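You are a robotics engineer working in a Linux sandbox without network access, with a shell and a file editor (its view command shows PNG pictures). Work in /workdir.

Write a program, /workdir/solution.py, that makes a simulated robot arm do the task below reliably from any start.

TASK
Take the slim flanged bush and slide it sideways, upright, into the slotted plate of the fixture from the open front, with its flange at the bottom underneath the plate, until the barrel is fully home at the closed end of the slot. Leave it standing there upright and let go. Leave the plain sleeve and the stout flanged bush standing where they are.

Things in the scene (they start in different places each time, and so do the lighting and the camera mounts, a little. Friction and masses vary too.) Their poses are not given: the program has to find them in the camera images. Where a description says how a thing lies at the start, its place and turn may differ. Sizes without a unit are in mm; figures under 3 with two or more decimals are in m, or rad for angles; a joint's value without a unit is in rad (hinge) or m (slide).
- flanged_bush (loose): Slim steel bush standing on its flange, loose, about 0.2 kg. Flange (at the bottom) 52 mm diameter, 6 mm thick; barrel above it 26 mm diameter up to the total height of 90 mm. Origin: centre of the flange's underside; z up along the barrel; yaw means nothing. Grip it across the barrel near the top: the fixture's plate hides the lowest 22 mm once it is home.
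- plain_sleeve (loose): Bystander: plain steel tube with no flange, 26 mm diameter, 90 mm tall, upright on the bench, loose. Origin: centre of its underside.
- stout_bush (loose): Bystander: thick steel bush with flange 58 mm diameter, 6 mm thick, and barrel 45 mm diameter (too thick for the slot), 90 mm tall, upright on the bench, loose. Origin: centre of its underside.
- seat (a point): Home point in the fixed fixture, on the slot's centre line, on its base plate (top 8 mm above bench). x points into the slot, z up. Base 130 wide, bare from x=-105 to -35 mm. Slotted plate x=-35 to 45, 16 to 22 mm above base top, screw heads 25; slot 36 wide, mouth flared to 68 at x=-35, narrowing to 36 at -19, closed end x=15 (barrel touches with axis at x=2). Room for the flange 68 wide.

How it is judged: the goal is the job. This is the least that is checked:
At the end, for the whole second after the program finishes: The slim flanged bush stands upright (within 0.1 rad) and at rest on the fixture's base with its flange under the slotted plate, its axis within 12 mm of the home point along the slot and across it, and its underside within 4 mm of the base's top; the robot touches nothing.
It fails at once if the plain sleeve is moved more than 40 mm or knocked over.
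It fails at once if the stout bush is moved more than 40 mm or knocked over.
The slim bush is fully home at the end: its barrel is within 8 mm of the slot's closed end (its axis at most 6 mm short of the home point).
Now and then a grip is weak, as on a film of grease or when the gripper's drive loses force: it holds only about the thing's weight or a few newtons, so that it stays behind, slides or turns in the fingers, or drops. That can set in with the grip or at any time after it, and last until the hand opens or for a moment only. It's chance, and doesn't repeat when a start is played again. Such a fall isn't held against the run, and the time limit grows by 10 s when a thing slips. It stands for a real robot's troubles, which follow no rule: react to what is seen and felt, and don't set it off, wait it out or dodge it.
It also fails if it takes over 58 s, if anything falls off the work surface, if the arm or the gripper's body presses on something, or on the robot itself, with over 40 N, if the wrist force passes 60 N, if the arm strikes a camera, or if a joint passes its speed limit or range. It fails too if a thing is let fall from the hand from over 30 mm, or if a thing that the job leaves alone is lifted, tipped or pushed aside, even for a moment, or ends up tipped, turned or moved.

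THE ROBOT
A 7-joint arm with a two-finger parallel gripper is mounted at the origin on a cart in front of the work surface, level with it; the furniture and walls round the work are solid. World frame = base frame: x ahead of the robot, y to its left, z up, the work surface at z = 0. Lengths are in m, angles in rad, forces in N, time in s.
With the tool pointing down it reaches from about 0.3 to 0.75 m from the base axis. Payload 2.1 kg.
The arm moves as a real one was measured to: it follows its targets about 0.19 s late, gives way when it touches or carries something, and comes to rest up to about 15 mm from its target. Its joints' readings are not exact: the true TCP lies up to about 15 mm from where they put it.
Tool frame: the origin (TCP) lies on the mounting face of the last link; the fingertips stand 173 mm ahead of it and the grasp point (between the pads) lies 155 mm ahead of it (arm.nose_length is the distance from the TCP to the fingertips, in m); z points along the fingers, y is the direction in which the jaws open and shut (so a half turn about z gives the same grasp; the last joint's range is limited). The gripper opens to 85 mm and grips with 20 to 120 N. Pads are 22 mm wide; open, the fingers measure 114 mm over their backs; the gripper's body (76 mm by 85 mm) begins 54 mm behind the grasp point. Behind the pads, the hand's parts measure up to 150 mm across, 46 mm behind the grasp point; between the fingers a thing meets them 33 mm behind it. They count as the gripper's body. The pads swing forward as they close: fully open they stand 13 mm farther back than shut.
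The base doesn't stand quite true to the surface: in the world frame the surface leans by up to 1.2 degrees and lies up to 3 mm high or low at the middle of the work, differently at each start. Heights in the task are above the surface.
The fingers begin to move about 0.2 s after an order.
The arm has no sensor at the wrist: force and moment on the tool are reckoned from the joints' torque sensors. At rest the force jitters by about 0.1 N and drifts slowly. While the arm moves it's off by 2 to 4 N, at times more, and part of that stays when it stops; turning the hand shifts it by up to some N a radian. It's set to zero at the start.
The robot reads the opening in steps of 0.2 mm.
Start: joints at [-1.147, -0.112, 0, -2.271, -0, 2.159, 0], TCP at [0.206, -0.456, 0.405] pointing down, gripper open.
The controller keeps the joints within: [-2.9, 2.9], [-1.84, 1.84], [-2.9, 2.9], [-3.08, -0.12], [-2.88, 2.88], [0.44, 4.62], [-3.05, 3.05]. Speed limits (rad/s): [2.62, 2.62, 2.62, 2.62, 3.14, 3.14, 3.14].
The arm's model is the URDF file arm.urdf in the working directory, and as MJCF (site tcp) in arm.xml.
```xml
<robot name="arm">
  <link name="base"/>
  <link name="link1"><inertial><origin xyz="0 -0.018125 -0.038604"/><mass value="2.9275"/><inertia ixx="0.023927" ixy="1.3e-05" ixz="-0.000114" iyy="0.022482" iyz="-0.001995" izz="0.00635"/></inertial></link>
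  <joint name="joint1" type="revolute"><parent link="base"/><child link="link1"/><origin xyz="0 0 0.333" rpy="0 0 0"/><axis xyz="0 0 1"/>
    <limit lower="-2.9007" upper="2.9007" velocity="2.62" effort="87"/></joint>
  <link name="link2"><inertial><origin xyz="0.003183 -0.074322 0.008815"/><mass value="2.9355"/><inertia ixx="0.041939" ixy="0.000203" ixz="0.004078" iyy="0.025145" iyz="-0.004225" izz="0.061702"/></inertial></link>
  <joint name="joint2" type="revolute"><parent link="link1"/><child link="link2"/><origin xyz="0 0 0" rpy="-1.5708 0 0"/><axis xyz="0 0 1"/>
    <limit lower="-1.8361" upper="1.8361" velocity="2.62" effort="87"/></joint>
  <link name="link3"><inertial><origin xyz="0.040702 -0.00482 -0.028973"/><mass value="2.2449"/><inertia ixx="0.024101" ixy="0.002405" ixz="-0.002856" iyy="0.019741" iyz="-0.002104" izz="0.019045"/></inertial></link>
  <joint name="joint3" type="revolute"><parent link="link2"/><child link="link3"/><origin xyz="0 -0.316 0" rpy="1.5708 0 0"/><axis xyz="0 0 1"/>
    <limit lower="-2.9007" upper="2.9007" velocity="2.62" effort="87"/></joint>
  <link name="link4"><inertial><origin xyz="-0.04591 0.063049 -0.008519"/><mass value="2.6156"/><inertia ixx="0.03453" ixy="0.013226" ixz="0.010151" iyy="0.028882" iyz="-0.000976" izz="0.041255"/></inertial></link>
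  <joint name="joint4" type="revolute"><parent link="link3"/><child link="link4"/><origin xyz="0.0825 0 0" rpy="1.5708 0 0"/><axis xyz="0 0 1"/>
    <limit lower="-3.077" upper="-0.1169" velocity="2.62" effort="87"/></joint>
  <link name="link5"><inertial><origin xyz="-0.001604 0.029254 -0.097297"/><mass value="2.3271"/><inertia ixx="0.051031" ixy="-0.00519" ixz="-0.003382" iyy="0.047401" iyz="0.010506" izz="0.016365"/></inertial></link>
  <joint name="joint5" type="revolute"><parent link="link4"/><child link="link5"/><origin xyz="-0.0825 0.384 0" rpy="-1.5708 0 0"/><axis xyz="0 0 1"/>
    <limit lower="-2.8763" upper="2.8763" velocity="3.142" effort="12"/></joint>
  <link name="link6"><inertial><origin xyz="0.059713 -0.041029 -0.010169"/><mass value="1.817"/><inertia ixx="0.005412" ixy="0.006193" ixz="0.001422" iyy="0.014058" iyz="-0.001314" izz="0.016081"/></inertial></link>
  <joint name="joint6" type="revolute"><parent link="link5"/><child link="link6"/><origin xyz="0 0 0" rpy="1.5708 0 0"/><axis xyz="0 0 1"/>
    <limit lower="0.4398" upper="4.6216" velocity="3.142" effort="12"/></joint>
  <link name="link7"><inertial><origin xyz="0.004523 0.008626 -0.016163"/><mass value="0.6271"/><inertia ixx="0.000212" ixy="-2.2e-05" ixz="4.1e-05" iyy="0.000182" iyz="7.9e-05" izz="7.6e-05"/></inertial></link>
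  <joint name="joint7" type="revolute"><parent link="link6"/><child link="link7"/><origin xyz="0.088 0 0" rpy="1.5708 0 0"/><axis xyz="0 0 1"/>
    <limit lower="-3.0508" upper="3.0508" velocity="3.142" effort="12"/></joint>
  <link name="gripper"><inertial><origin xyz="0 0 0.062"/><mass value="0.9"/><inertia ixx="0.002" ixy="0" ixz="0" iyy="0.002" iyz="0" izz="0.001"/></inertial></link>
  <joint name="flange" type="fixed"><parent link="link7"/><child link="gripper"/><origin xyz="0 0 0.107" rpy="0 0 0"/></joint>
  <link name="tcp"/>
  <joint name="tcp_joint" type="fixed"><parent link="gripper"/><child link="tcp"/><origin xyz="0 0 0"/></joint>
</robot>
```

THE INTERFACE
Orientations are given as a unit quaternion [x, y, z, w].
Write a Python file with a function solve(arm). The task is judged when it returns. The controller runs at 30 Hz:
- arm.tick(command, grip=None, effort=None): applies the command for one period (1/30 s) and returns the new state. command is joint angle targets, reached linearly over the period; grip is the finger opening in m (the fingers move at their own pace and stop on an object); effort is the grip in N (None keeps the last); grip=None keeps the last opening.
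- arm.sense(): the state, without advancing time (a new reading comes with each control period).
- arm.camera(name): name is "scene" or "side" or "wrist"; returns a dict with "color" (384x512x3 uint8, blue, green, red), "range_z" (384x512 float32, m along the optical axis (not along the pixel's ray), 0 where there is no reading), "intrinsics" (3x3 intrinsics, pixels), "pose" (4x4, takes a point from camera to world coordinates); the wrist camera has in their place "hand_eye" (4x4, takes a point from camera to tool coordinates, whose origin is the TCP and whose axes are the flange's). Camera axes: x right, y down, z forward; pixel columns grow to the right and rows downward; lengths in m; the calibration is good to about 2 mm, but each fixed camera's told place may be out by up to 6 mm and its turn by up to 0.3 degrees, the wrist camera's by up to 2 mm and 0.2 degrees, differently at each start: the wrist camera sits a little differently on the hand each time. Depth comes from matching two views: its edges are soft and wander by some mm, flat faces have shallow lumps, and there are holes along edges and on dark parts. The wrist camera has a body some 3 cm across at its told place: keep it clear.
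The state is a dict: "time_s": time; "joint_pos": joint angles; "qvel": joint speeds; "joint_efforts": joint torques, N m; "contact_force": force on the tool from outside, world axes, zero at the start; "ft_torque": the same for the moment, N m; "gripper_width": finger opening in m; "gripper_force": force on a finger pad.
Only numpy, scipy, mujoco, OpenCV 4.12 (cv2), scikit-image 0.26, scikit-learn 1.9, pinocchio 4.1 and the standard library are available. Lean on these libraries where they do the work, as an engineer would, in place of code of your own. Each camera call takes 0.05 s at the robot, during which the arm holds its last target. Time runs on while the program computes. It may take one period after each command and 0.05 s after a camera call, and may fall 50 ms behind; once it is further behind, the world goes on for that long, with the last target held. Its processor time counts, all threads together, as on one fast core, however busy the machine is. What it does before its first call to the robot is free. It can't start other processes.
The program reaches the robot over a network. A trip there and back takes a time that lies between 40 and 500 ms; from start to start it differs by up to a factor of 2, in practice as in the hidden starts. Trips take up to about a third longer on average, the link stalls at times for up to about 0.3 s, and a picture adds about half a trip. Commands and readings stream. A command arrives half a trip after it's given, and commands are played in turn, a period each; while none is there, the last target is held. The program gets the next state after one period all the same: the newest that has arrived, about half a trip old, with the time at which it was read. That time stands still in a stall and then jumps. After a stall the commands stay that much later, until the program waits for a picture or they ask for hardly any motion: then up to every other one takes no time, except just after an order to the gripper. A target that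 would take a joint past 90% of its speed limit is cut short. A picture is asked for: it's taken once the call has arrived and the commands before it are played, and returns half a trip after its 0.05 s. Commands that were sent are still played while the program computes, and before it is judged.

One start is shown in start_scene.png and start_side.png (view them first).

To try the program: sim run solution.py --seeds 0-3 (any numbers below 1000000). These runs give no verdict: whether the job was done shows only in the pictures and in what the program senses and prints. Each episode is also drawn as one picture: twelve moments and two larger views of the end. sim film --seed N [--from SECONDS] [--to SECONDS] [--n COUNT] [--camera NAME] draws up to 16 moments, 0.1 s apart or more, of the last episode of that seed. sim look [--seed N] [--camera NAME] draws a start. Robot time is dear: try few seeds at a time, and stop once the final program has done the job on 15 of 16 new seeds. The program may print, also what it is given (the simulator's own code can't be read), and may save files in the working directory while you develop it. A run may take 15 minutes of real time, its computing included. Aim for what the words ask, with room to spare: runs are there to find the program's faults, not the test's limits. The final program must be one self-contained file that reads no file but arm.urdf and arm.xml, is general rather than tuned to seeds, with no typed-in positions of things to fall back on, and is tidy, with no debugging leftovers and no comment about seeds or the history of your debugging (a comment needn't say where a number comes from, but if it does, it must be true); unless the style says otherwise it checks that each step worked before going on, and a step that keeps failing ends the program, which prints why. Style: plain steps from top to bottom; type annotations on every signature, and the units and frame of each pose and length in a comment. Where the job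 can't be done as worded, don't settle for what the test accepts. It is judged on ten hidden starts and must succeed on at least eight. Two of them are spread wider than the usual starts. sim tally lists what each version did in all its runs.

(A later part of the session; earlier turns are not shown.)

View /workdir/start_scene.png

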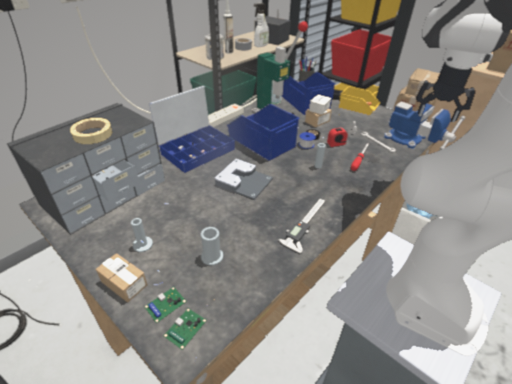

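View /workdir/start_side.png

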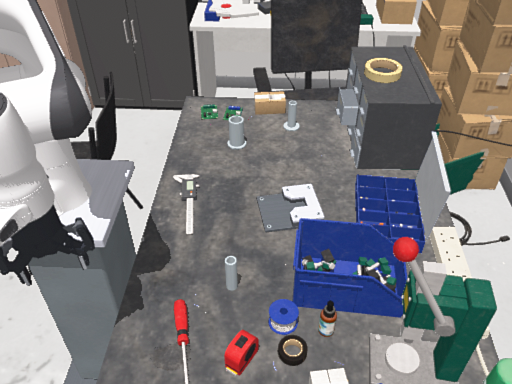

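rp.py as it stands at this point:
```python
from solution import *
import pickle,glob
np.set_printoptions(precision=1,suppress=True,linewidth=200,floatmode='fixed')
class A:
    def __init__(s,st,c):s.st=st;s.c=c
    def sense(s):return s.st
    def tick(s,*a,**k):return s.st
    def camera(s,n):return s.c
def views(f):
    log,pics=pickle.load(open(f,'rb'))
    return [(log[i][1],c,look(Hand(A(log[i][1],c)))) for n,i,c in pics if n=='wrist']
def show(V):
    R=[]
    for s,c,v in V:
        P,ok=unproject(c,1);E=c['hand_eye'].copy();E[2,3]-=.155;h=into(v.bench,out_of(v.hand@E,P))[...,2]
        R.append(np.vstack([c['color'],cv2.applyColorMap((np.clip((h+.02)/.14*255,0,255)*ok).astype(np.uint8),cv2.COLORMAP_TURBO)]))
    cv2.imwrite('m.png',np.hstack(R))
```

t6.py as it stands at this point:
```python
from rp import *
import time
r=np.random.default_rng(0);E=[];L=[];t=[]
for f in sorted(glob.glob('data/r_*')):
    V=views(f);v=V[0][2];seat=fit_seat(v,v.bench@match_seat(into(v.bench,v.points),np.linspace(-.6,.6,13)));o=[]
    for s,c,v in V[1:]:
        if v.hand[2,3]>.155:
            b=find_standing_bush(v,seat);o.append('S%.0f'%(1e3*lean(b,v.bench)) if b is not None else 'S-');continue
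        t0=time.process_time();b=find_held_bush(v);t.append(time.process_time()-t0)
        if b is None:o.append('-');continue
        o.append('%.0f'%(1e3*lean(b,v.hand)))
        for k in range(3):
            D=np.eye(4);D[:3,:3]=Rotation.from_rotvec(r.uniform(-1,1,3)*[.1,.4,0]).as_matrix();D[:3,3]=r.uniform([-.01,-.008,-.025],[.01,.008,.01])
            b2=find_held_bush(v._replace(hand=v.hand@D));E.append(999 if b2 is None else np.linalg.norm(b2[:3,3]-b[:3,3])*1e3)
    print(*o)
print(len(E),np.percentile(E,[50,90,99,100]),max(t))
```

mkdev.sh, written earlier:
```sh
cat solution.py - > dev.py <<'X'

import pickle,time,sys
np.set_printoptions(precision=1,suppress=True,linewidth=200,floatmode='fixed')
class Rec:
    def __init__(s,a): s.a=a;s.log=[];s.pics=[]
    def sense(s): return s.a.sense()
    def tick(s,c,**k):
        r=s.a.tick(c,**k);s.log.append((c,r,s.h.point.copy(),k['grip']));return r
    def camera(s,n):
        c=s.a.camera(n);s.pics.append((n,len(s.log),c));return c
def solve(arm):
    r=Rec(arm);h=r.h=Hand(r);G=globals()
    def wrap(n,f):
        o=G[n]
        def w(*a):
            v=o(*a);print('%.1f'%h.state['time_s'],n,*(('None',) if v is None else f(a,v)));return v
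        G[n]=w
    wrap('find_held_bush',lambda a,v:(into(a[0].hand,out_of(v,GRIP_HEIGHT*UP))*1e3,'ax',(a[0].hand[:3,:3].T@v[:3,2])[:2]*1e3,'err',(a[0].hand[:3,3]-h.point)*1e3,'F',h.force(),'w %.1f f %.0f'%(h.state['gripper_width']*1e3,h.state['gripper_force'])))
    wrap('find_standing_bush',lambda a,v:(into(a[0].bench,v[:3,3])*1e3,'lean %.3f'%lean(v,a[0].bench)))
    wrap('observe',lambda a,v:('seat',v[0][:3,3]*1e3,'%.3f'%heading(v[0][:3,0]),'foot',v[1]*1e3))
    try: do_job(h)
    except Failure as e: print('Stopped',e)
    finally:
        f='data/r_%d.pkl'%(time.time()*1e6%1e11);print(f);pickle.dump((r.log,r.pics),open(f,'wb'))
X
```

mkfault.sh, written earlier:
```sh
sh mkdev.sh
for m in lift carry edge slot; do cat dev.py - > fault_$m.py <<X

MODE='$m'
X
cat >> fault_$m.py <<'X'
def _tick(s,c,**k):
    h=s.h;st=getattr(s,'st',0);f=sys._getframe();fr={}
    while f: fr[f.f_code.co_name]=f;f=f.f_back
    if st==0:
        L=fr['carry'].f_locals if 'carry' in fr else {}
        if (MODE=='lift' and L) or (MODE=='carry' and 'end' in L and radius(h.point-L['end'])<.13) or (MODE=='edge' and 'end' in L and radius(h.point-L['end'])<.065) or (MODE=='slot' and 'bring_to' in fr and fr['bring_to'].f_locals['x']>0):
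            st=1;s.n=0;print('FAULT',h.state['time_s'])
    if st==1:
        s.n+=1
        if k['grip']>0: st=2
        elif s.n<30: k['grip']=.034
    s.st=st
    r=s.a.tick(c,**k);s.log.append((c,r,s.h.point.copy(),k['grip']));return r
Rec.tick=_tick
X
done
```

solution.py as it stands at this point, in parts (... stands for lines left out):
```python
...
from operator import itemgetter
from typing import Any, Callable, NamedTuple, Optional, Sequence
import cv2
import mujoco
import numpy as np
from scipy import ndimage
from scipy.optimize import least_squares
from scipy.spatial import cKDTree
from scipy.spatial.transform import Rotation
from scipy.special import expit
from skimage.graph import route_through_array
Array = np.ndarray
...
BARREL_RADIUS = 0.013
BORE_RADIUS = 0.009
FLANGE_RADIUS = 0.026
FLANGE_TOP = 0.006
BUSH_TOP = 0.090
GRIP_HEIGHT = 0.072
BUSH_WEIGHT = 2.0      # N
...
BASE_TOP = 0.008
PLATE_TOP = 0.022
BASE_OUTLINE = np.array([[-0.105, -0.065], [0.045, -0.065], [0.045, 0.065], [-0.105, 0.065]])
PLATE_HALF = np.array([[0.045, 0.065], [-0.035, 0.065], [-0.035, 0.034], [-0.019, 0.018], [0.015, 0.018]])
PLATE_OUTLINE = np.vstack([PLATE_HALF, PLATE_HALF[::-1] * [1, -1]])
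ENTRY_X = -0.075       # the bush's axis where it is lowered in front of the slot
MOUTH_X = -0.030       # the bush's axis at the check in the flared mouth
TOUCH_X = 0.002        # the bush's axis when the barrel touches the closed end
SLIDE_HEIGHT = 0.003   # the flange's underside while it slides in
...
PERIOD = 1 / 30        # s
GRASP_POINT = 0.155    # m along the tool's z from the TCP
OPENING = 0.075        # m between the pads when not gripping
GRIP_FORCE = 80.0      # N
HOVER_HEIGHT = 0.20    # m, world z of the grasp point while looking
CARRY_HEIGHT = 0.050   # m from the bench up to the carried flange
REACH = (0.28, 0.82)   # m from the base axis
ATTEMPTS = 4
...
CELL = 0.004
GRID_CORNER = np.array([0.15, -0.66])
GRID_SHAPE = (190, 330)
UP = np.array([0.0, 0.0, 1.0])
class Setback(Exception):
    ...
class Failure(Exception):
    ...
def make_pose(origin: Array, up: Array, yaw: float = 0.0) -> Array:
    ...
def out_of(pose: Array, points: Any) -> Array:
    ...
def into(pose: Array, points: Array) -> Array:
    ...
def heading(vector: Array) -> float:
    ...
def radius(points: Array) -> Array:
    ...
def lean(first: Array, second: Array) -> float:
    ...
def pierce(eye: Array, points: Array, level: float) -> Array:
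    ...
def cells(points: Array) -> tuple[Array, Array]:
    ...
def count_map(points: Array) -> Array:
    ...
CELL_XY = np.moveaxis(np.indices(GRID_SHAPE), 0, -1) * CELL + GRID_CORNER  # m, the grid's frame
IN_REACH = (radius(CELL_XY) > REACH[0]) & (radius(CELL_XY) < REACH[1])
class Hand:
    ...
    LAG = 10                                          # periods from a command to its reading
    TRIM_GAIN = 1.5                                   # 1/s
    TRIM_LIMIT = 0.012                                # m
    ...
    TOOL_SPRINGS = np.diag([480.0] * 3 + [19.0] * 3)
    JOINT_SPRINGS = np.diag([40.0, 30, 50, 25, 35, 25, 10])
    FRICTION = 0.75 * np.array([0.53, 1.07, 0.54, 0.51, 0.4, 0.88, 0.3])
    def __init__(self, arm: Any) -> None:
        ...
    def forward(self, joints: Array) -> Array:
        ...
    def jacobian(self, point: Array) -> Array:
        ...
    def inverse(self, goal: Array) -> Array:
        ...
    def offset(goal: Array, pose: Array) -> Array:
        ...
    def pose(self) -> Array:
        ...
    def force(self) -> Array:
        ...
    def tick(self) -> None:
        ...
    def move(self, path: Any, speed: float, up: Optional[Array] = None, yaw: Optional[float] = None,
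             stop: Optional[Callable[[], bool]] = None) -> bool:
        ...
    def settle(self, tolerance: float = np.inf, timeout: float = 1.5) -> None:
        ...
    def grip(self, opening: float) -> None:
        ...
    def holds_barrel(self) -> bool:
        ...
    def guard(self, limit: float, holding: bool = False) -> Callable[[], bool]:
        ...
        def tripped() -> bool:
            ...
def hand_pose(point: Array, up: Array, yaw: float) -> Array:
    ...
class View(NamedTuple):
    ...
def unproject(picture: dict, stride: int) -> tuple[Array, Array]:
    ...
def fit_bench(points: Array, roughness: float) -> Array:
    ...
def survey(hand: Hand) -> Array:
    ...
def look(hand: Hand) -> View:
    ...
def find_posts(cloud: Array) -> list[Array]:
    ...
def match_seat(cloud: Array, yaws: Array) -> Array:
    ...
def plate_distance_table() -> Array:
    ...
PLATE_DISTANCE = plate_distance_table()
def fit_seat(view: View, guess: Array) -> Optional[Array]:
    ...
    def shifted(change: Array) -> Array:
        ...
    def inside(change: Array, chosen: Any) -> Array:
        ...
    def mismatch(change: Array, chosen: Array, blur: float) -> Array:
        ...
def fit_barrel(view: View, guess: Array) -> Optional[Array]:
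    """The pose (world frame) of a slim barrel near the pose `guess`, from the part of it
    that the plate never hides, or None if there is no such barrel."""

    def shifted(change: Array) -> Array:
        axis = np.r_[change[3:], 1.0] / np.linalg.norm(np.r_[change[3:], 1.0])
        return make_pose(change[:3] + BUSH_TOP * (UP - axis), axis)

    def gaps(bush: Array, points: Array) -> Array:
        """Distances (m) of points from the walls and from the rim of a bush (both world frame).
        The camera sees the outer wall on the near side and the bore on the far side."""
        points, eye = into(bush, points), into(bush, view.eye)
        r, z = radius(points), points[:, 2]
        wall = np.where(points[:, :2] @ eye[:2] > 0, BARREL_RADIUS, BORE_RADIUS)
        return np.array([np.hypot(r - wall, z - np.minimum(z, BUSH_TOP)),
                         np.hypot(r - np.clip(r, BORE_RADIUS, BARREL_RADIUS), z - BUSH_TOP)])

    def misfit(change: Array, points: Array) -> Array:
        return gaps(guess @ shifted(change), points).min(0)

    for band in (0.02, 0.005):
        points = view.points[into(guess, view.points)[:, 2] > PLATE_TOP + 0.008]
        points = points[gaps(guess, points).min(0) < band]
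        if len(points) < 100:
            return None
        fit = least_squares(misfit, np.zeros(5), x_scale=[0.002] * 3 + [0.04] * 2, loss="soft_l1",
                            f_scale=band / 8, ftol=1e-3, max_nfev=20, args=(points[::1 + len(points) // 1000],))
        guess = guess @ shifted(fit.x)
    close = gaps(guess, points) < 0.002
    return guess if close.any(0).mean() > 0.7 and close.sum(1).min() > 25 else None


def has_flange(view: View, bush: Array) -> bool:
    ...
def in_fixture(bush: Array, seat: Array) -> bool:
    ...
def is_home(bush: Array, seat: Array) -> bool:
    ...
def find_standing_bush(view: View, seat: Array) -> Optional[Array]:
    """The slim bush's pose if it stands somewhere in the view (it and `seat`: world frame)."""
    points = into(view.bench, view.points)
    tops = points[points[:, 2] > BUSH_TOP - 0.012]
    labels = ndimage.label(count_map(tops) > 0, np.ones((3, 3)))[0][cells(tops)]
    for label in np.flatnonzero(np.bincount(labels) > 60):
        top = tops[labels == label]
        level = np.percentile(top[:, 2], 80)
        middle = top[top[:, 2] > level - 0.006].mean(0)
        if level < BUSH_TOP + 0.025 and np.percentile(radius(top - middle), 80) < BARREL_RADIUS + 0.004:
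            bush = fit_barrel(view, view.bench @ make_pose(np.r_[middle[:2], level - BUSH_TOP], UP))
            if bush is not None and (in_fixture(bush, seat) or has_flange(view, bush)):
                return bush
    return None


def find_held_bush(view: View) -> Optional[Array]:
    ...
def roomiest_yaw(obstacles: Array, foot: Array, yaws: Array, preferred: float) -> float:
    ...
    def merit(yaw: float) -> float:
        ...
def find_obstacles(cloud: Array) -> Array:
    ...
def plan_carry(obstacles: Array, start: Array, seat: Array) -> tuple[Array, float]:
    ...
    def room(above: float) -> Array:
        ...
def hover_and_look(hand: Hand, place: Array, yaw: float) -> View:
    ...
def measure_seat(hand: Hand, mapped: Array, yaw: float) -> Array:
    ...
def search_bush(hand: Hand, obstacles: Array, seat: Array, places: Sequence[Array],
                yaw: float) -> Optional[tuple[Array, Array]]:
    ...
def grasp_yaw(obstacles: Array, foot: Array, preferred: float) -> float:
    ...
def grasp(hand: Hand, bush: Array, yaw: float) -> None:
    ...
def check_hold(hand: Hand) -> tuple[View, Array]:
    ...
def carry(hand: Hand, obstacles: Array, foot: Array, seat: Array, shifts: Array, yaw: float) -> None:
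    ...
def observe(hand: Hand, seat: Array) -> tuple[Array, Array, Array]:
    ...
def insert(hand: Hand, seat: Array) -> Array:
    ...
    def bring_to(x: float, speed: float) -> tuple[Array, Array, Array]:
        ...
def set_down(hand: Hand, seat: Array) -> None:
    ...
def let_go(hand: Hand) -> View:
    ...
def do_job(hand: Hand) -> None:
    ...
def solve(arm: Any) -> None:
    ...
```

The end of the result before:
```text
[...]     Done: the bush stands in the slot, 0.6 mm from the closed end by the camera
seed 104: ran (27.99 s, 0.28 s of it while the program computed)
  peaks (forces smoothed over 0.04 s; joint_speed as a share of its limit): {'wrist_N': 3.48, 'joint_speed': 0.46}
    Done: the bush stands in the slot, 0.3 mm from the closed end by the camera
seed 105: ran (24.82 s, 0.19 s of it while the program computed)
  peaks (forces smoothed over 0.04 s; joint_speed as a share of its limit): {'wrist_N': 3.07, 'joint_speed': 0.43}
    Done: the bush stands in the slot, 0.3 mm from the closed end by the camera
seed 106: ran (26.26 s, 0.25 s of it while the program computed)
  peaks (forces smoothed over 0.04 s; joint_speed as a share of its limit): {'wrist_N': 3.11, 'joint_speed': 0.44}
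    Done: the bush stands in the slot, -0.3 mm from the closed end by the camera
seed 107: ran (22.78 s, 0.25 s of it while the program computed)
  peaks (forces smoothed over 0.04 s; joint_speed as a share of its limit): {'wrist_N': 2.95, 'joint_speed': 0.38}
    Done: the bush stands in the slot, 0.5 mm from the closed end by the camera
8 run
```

```bash
cd /workdir; cp $(ls -t pics/film*_102.png|head -1) m2.png; sim film --seed 102 --from 6 --to 17 --n 16 --camera wrist; cp $(ls -t pics/part* | head -1) m.png
```

View /workdir/m.png

View /workdir/m2.png

```text
picture: /workdir/pics/part_3_102.png
```

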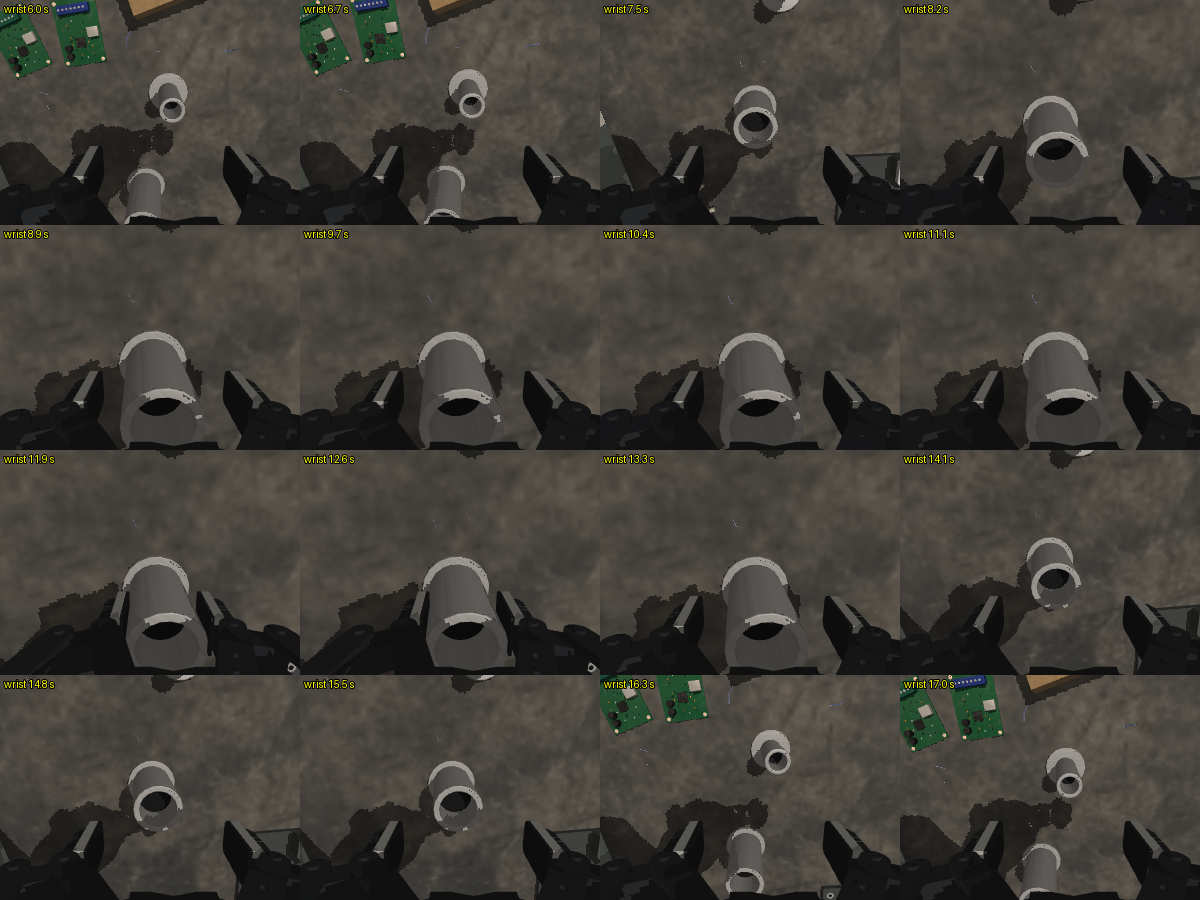

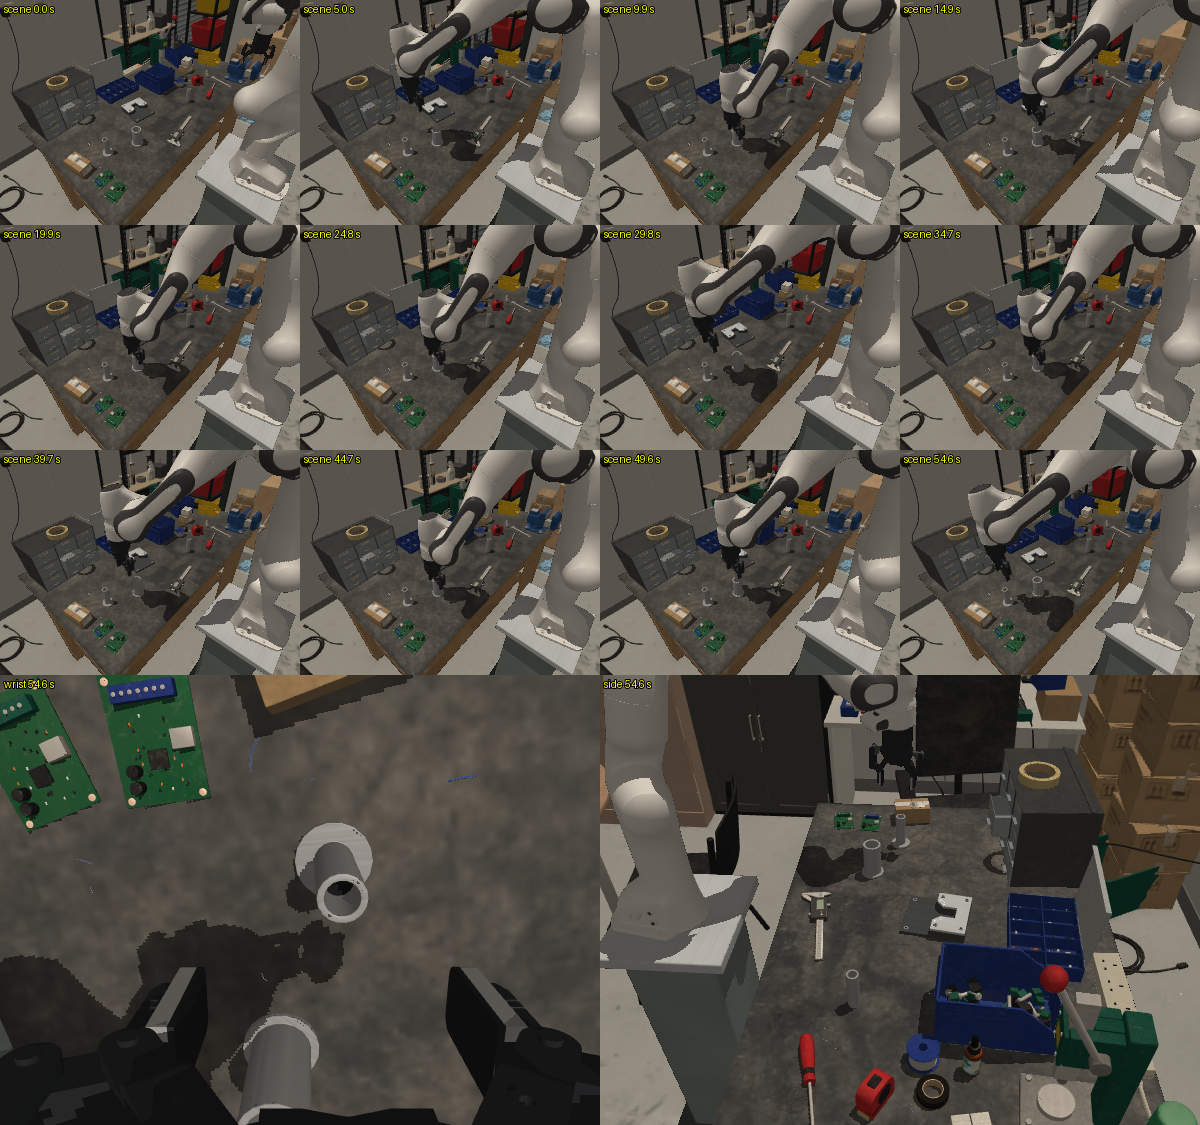

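```bash
cd /workdir; sh mkdev.sh; cat dev.py - > cap2.py <<'E'
def _g(s,o): raise Failure('capture only')
Hand.grip=_g
E
sim run cap2.py --seeds 102 | tail -6; mv $(ls -t data/r_*|head -1) data/stout.pkl
cat > t8.py <<'E'
from rp import *
def st(v,b):
    P=into(b,v.points);r=radius(P);z=P[:,2]
    k=(z>.04)&(z<.093)&(r<.035);rim=P[(abs(z-.09)<.002)&(abs(r-.011)<.003)]
    return np.mean(r[k]>.0155)*100,(np.histogram(np.arctan2(rim[:,1],rim[:,0]),8,(-np.pi,np.pi))[0]>=2).sum()
S=[];H=[]
for f in sorted(glob.glob('data/r_*'))+['data/stout.pkl']:
    V=views(f);v=V[0][2];seat=fit_seat(v,v.bench@match_seat(into(v.bench,v.points),np.linspace(-.6,.6,13)))
    for s,c,v in V[1:]:
        hi=v.hand[2,3]>.155;b=find_standing_bush(v,seat) if hi else find_held_bush(v)
        if 'stout' in f:print('stout run',hi,None if b is None else (b[:3,3]*1e3,st(v,b)))
        elif b is not None:(S if hi else H).append(st(v,b))
for X in S,H:print(len(X),np.min(X,0),np.median(X,0),np.max(X,0))
E
python t8.py
```

```text
    6.3 find_standing_bush [471.8 202.2  -0.0] lean 0.021
    9.7 find_held_bush [-1.0  3.5 -1.4] ax [ 14.7 -23.3] err [-0.9 -0.3 -0.9] F [-0.8  1.2  1.6] w 75.1 f 0
    Stopped capture only
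    data/r_19341910270.pkl
seed 102 drawn, picture: /workdir/pics/film_44_102.png
1 run
stout run True (array([471.6, 202.0,   4.8]), (np.float64(31.029619181946405), np.int64(4)))
stout run False (array([465.6, 205.1,   5.2]), (np.float64(60.65362287680068), np.int64(5)))
48 [1.3 8.0] [3.4 8.0] [5.2 8.0]
132 [0.5 8.0] [1.1 8.0] [3.7 8.0]
```

```bash
cd /workdir; python - <<'E'
s=open('solution.py').read()
def rep(a,b):
    global s
    assert s.count(a)==1,a
    s=s.replace(a,b)
rep('''    close = gaps(guess, points) < 0.002
    return guess if close.any(0).mean() > 0.7 and close.sum(1).min() > 25 else None
''','''    return guess if np.mean(gaps(guess, points).min(0) < 0.002) > 0.7 and is_slim(view, guess) else None


def is_slim(view: View, bush: Array) -> bool:
    """Whether a barrel (pose in the world frame) shows a slim rim nearly all round and little
    outside its wall, which a piece of a thicker barrel does not."""
    points = into(bush, view.points)
    r, z = radius(points), points[:, 2]                          # m, bush frame
    rim = points[(np.abs(z - BUSH_TOP) < 0.002) & (r > BORE_RADIUS - 0.001) & (r < BARREL_RADIUS + 0.001)]
    sectors, _ = np.histogram(np.arctan2(rim[:, 1], rim[:, 0]), 8, (-np.pi, np.pi))
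    around = r[(z > 0.04) & (z < BUSH_TOP + 0.003) & (r < 0.035)]
    return np.sum(sectors >= 2) >= 7 and np.mean(around > BARREL_RADIUS + 0.0025) < 0.15
''')
rep('''    """The slim bush's pose if it stands somewhere in the view (it and `seat`: world frame)."""
    points = into(view.bench, view.points)
''','''    """The slim bush's pose if it stands somewhere in the view (it and `seat`: world frame)."""
    points = into(view.bench, view.points)                       # m, bench frame
''')
rep('''    for label in np.flatnonzero(np.bincount(labels) > 60):
''','''    sizes = np.bincount(labels)
    from_hand = np.bincount(labels, radius(tops - into(view.bench, view.hand[:3, 3]))) / np.maximum(sizes, 1)
    for label in sorted(np.flatnonzero(sizes > 60), key=from_hand.take):
''')
open('solution.py','w').write(s)
E
python t8.py; python t6.py | tail -1
python - <<'E'
import os;os.chdir('/workdir');import sys;sys.path.insert(0,'.')
from rp import *
import solution as S
# flange margin for every slim barrel seen from above, and an empty view
o=[]
def hf(view,bush):
    p,e=into(bush,view.points),into(bush,view.eye);p=p[p[:,2]<.012];k=np.abs(radius(pierce(e,p,.006))-.021)<.003;o.append(round(float(np.median(p[k,2])*1e3),1));return False
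S.has_flange=hf
for f in glob.glob('data/r_*')+['data/stout.pkl']:
    for s,c,v in views(f):
        if v.hand[2,3]>.19: S.find_standing_bush(v,np.eye(4))
print(sorted(o));print(S.find_standing_bush(v._replace(points=v.points[v.points[:,2]<.03]),np.eye(4)))
E
```

```text
stout run True (array([528.2, 327.3,   7.7]), (np.float64(2.4482109227871938), np.int64(8)))
stout run False None
48 [1.3 8.0] [3.4 8.0] [5.2 8.0]
132 [0.5 8.0] [1.1 8.0] [3.7 8.0]
396 [0.1 0.2 0.4 0.5] 0.030879457000000166
[-0.0, 0.2, 0.2, 0.2, 0.3, 0.5, 0.5, 0.6, 0.6, 0.7, 0.9, 6.1, 6.2, 6.2, 6.2, 6.2, 6.3, 6.3, 6.4, 6.4, 6.4, 6.4, 6.5, 6.5, 6.5, 6.6, 6.7, 6.7, 6.8, 6.9, 6.9, 6.9, 6.9, 7.0, 7.0, 7.2]
None
```

```bash
cd /workdir; (sim run solution.py --seeds 102; sim run solution.py --seeds 200-215) | grep -v -e printed -e drawn
```

```text
seed 102: ran (28.24 s, 0.25 s of it while the program computed)
  peaks (forces smoothed over 0.04 s; joint_speed as a share of its limit): {'wrist_N': 4.49, 'joint_speed': 0.46}
    Done: the bush stands in the slot, 0.1 mm from the closed end by the camera
1 run
seed 200: ran (24.44 s, 0.22 s of it while the program computed)
  peaks (forces smoothed over 0.04 s; joint_speed as a share of its limit): {'wrist_N': 3.74, 'joint_speed': 0.52}
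    Done: the bush stands in the slot, -0.2 mm from the closed end by the camera
seed 201: ran (27.72 s, 0.44 s of it while the program computed)
  peaks (forces smoothed over 0.04 s; joint_speed as a share of its limit): {'wrist_N': 3.98, 'joint_speed': 0.4}
    Done: the bush stands in the slot, -0.8 mm from the closed end by the camera
seed 202: ran (28.53 s, 0.22 s of it while the program computed)
  peaks (forces smoothed over 0.04 s; joint_speed as a share of its limit): {'wrist_N': 3.95, 'joint_speed': 0.37}
    Done: the bush stands in the slot, 0.7 mm from the closed end by the camera
seed 203: ran (24.37 s, 0.48 s of it while the program computed)
  peaks (forces smoothed over 0.04 s; joint_speed as a share of its limit): {'wrist_N': 5.17, 'joint_speed': 0.49}
    Done: the bush stands in the slot, 1.1 mm from the closed end by the camera
seed 204: ran (23.82 s, 0.22 s of it while the program computed)
  peaks (forces smoothed over 0.04 s; joint_speed as a share of its limit): {'wrist_N': 3.75, 'joint_speed': 0.48}
    Done: the bush stands in the slot, 0.2 mm from the closed end by the camera
seed 205: ran (39.27 s, 0.42 s of it while the program computed)
  peaks (forces smoothed over 0.04 s; joint_speed as a share of its limit): {'wrist_N': 14.95, 'joint_speed': 0.43}
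    13.2 s: the bush is no longer held; letting go to grip afresh
    Done: the bush stands in the slot, -0.1 mm from the closed end by the camera
seed 206: ran (23.54 s, 0.57 s of it while the program computed)
  peaks (forces smoothed over 0.04 s; joint_speed as a share of its limit): {'wrist_N': 3.53, 'joint_speed': 0.47}
    Done: the bush stands in the slot, 0.2 mm from the closed end by the camera
seed 207: ran (28.14 s, 0.15 s of it while the program computed)
  peaks (forces smoothed over 0.04 s; joint_speed as a share of its limit): {'wrist_N': 5.11, 'joint_speed': 0.46}
    Done: the bush stands in the slot, 0.3 mm from the closed end by the camera
seed 208: ran (25.48 s, 0.22 s of it while the program computed)
  peaks (forces smoothed over 0.04 s; joint_speed as a share of its limit): {'wrist_N': 4.52, 'joint_speed': 0.64}
    Done: the bush stands in the slot, -0.2 mm from the closed end by the camera
seed 209: ran (31.67 s, 0.31 s of it while the program computed)
  peaks (forces smoothed over 0.04 s; joint_speed as a share of its limit): {'wrist_N': 3.66, 'joint_speed': 0.49}
    Done: the bush stands in the slot, 0.5 mm from the closed end by the camera
seed 210: ran (22.42 s, 0.36 s of it while the program computed)
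  peaks (forces smoothed over 0.04 s; joint_speed as a share of its limit): {'wrist_N': 4.54, 'joint_speed': 0.43}
    Done: the bush stands in the slot, -1.1 mm from the closed end by the camera
seed 211: ran (25.3 s, 0.38 s of it while the program computed)
  peaks (forces smoothed over 0.04 s; joint_speed as a share of its limit): {'wrist_N': 4.04, 'joint_speed': 0.47}
    Done: the bush stands in the slot, 1.1 mm from the closed end by the camera
seed 212: ran (29.12 s, 0.17 s of it while the program computed)
  peaks (forces smoothed over 0.04 s; joint_speed as a share of its limit): {'wrist_N': 4.71, 'joint_speed': 0.39}
    Done: the bush stands in the slot, -0.4 mm from the closed end by the camera
seed 213: ran (24.98 s, 0.34 s of it while the program computed)
  peaks (forces smoothed over 0.04 s; joint_speed as a share of its limit): {'wrist_N': 4.1, 'joint_speed': 0.44}
    Done: the bush stands in the slot, -0.6 mm from the closed end by the camera
seed 214: ran (29.2 s, 0.21 s of it while the program computed)
  peaks (forces smoothed over 0.04 s; joint_speed as a share of its limit): {'wrist_N': 3.75, 'joint_speed': 0.35}
    Done: the bush stands in the slot, 0.2 mm from the closed end by the camera
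seed 215: ran (28.11 s, 0.18 s of it while the program computed)
  peaks (forces smoothed over 0.04 s; joint_speed as a share of its limit): {'wrist_N': 5.1, 'joint_speed': 0.36}
    Done: the bush stands in the slot, 0.9 mm from the closed end by the camera
16 run
```

```bash
cd /workdir; python -c "
import cv2,glob,numpy as np
R=[]
for s in range(200,216):
    I=cv2.imread(glob.glob(f'pics/film*_{s}.png')[0]);R.append(np.hstack([I[:225,:300],cv2.resize(I[675:],(600,225),interpolation=cv2.INTER_AREA)]))
cv2.imwrite('m2.png',np.hstack([np.vstack(R[:8]),np.vstack(R[8:])]))"; sim film --seed 205 --from 11.5 --to 17.5 --n 16 --camera wrist; cp $(ls -t pics/part* | head -1) m.png; sim tally; grep -n -i -e seed -e dbg -e lambda solution.py
```

View /workdir/m2.png

View /workdir/m.png

```text
picture: /workdir/pics/part_4_205.png
versions 1-3: 13 runs
version 4, dev.py: 2 runs, on seeds 3-4; peak wrist force 7 N, highest fall 0 mm, largest shift of a thing to be left alone 0 mm
version 5, dev.py: 6 runs, on seeds 5-10; peak wrist force 6 N, highest fall 0 mm, largest shift of a thing to be left alone 0 mm
version 6, dev.py: 8 runs, on seeds 11-18; peak wrist force 4 N, highest fall 0 mm, largest shift of a thing to be left alone 0 mm
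version 7, fault_carry.py: 1 runs, on seeds 12; peak wrist force 4 N, highest fall 29 mm, largest shift of a thing to be left alone 0 mm
version 8, fault_edge.py: 1 runs, on seeds 10; peak wrist force 3 N, highest fall 22 mm, largest shift of a thing to be left alone 0 mm
version 9, fault_slot.py: 1 runs, on seeds 11; peak wrist force 4 N, highest fall 1 mm, largest shift of a thing to be left alone 0 mm
version 10, fault_carry.py: 1 runs, on seeds 10; peak wrist force 4 N, highest fall 35 mm, largest shift of a thing to be left alone 0 mm
version 11, fault_edge.py: 1 runs, on seeds 15; peak wrist force 4 N, highest fall 17 mm, largest shift of a thing to be left alone 0 mm
version 12, fault_lift.py: 1 runs, on seeds 9; peak wrist force 4 N, highest fall 0 mm, largest shift of a thing to be left alone 0 mm
version 13, solution.py: 8 runs, on seeds 100-107; peak wrist force 10 N, highest fall 0 mm, largest shift of a thing to be left alone 5 mm
version 14, cap2.py: 1 runs, on seeds 102; peak wrist force 2 N, highest fall 0 mm, largest shift of a thing to be left alone 0 mm
version 15, solution.py as it stands: 17 runs, on seeds 102,200-215; peak wrist force 15 N, highest fall 0 mm, largest shift of a thing to be left alone 0 mm
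```

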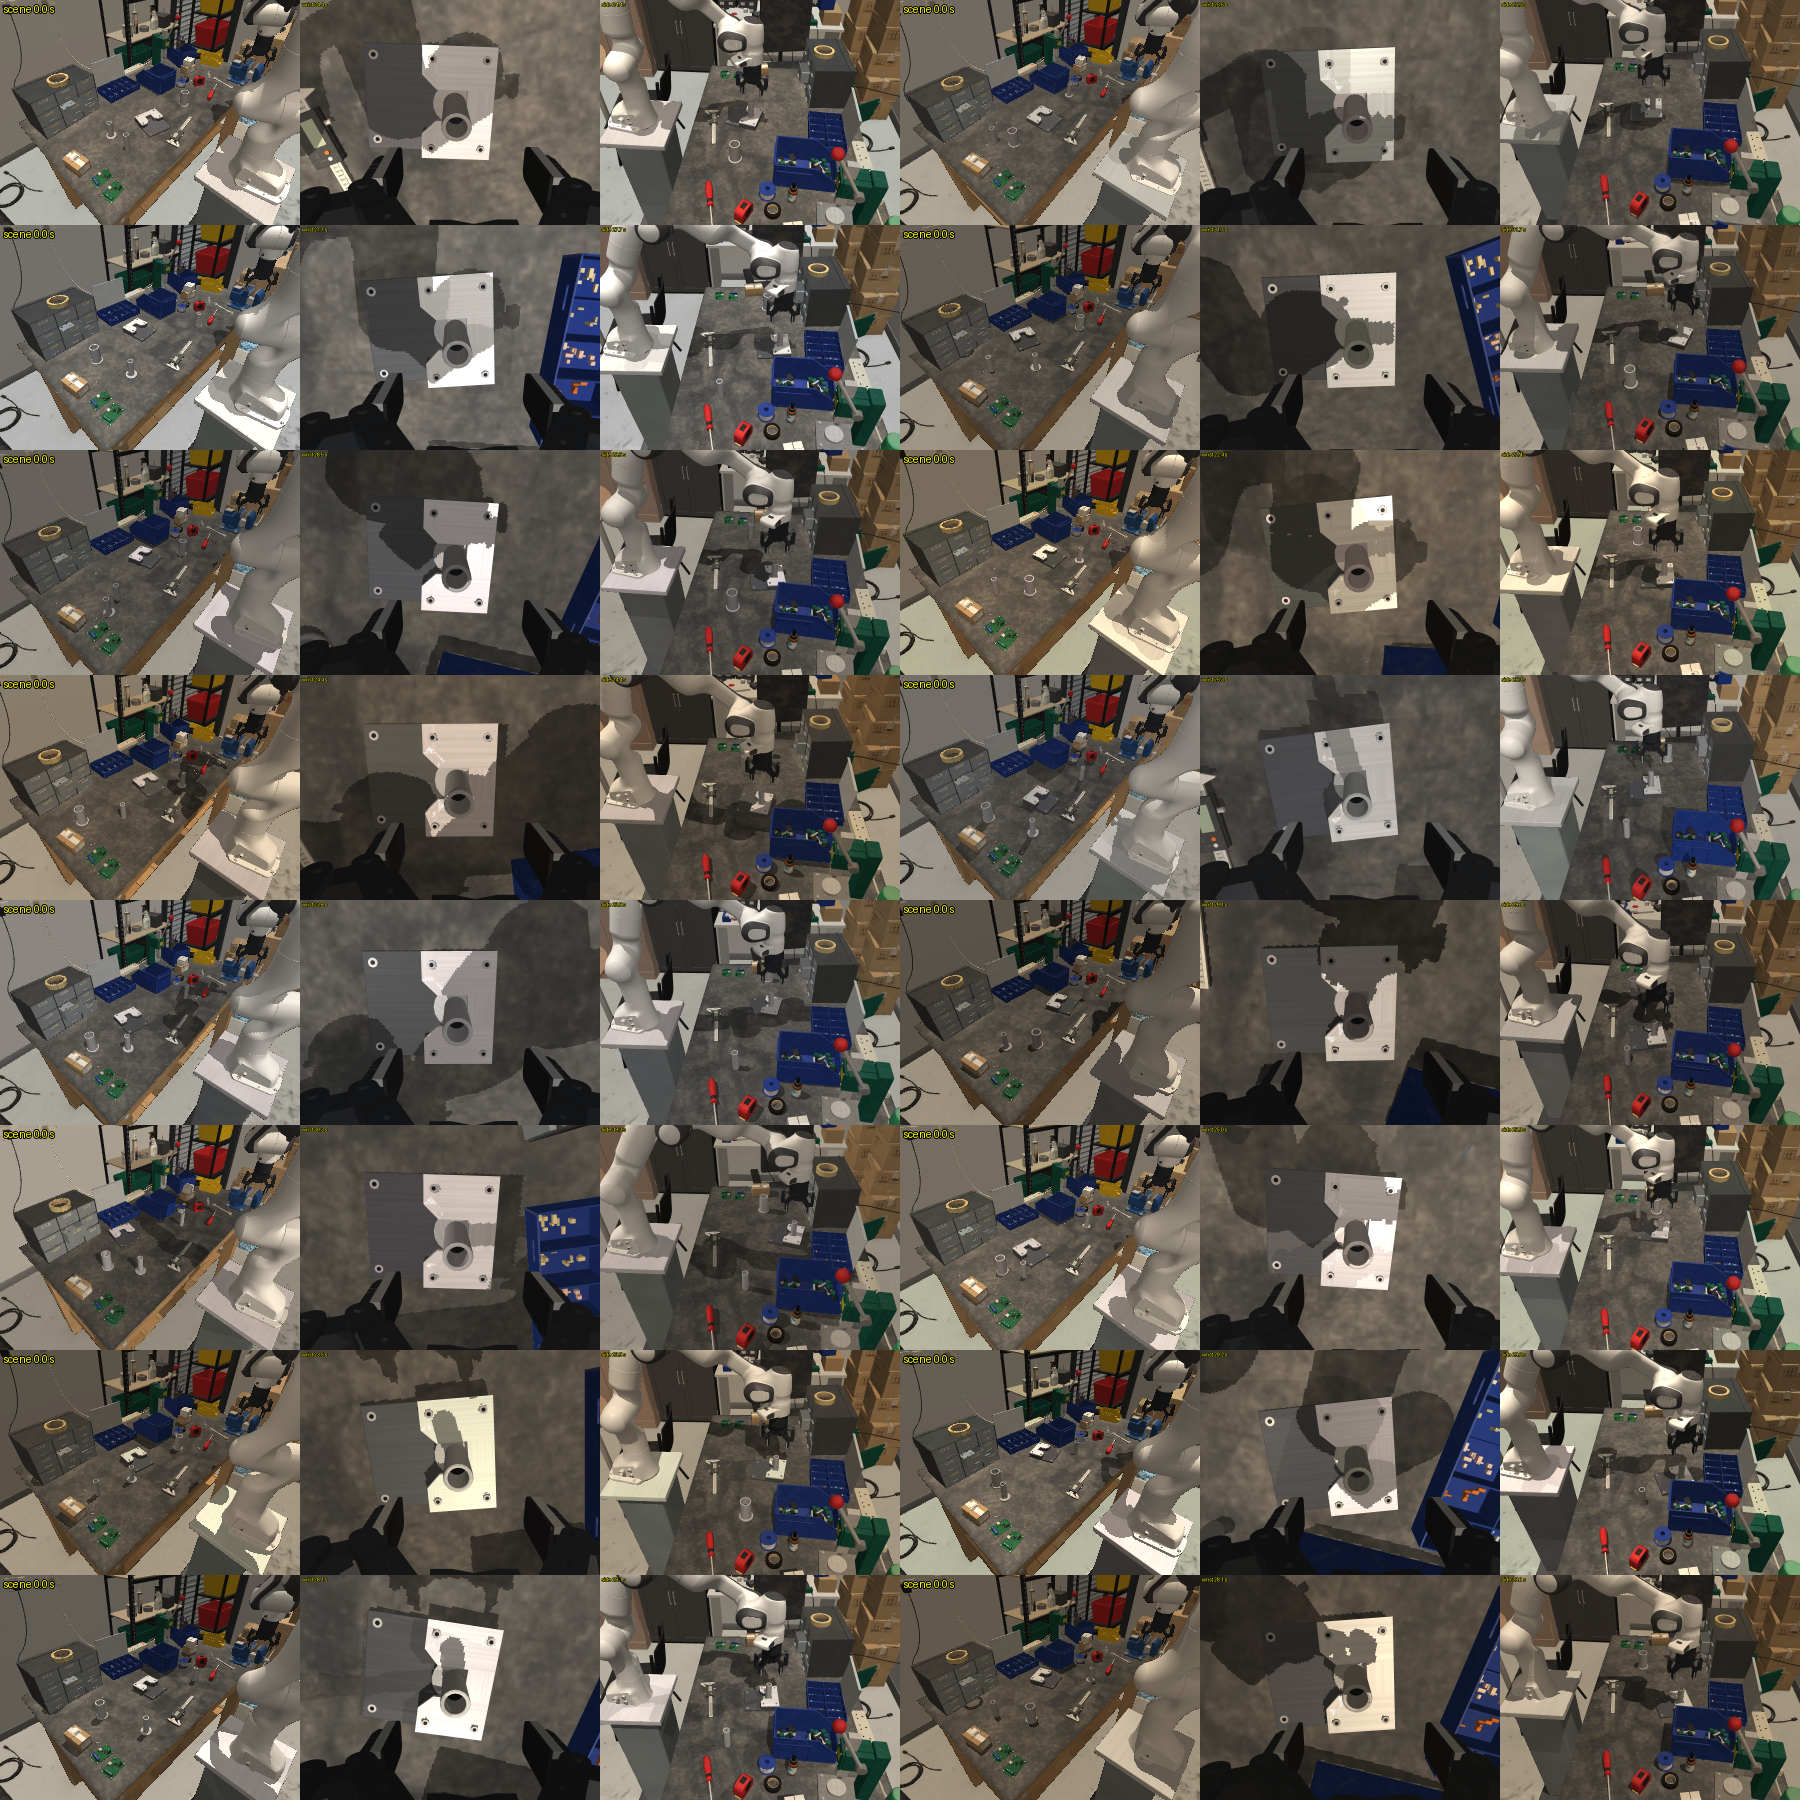

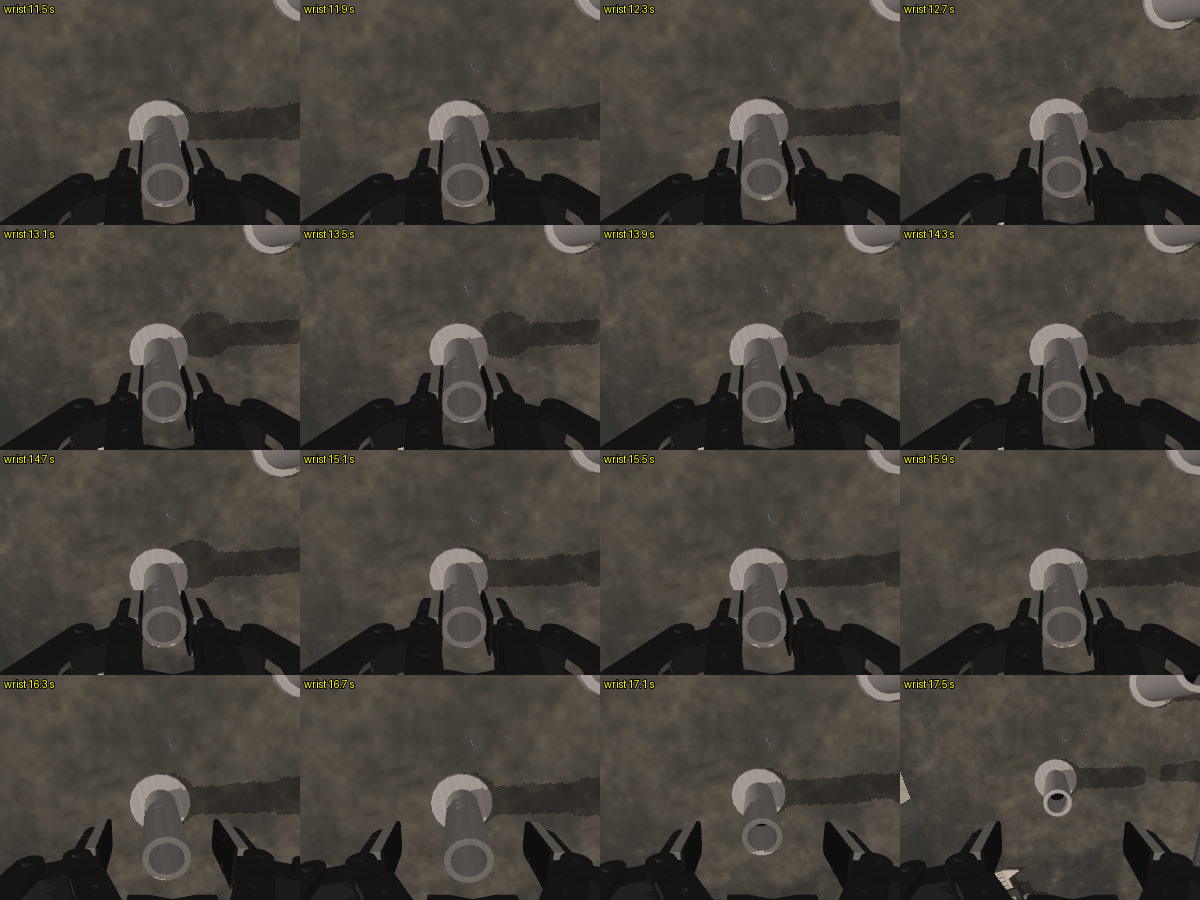

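```bash
cd /workdir; rm -rf cap[012].py an1.py viz.py fake.py rp.py t[1-8].py dev.py fault_*.py mkdev.sh mkfault.sh o.txt m.png m2.png data __pycache__; python -B -c "import solution"; ls; sim tally | tail -1
```

```text
arm.urdf
arm.xml
pics
solution.py
start_scene.png
start_side.png
version 15, solution.py as it stands: 17 runs, on seeds 102,200-215; peak wrist force 15 N, highest fall 0 mm, largest shift of a thing to be left alone 0 mm
```

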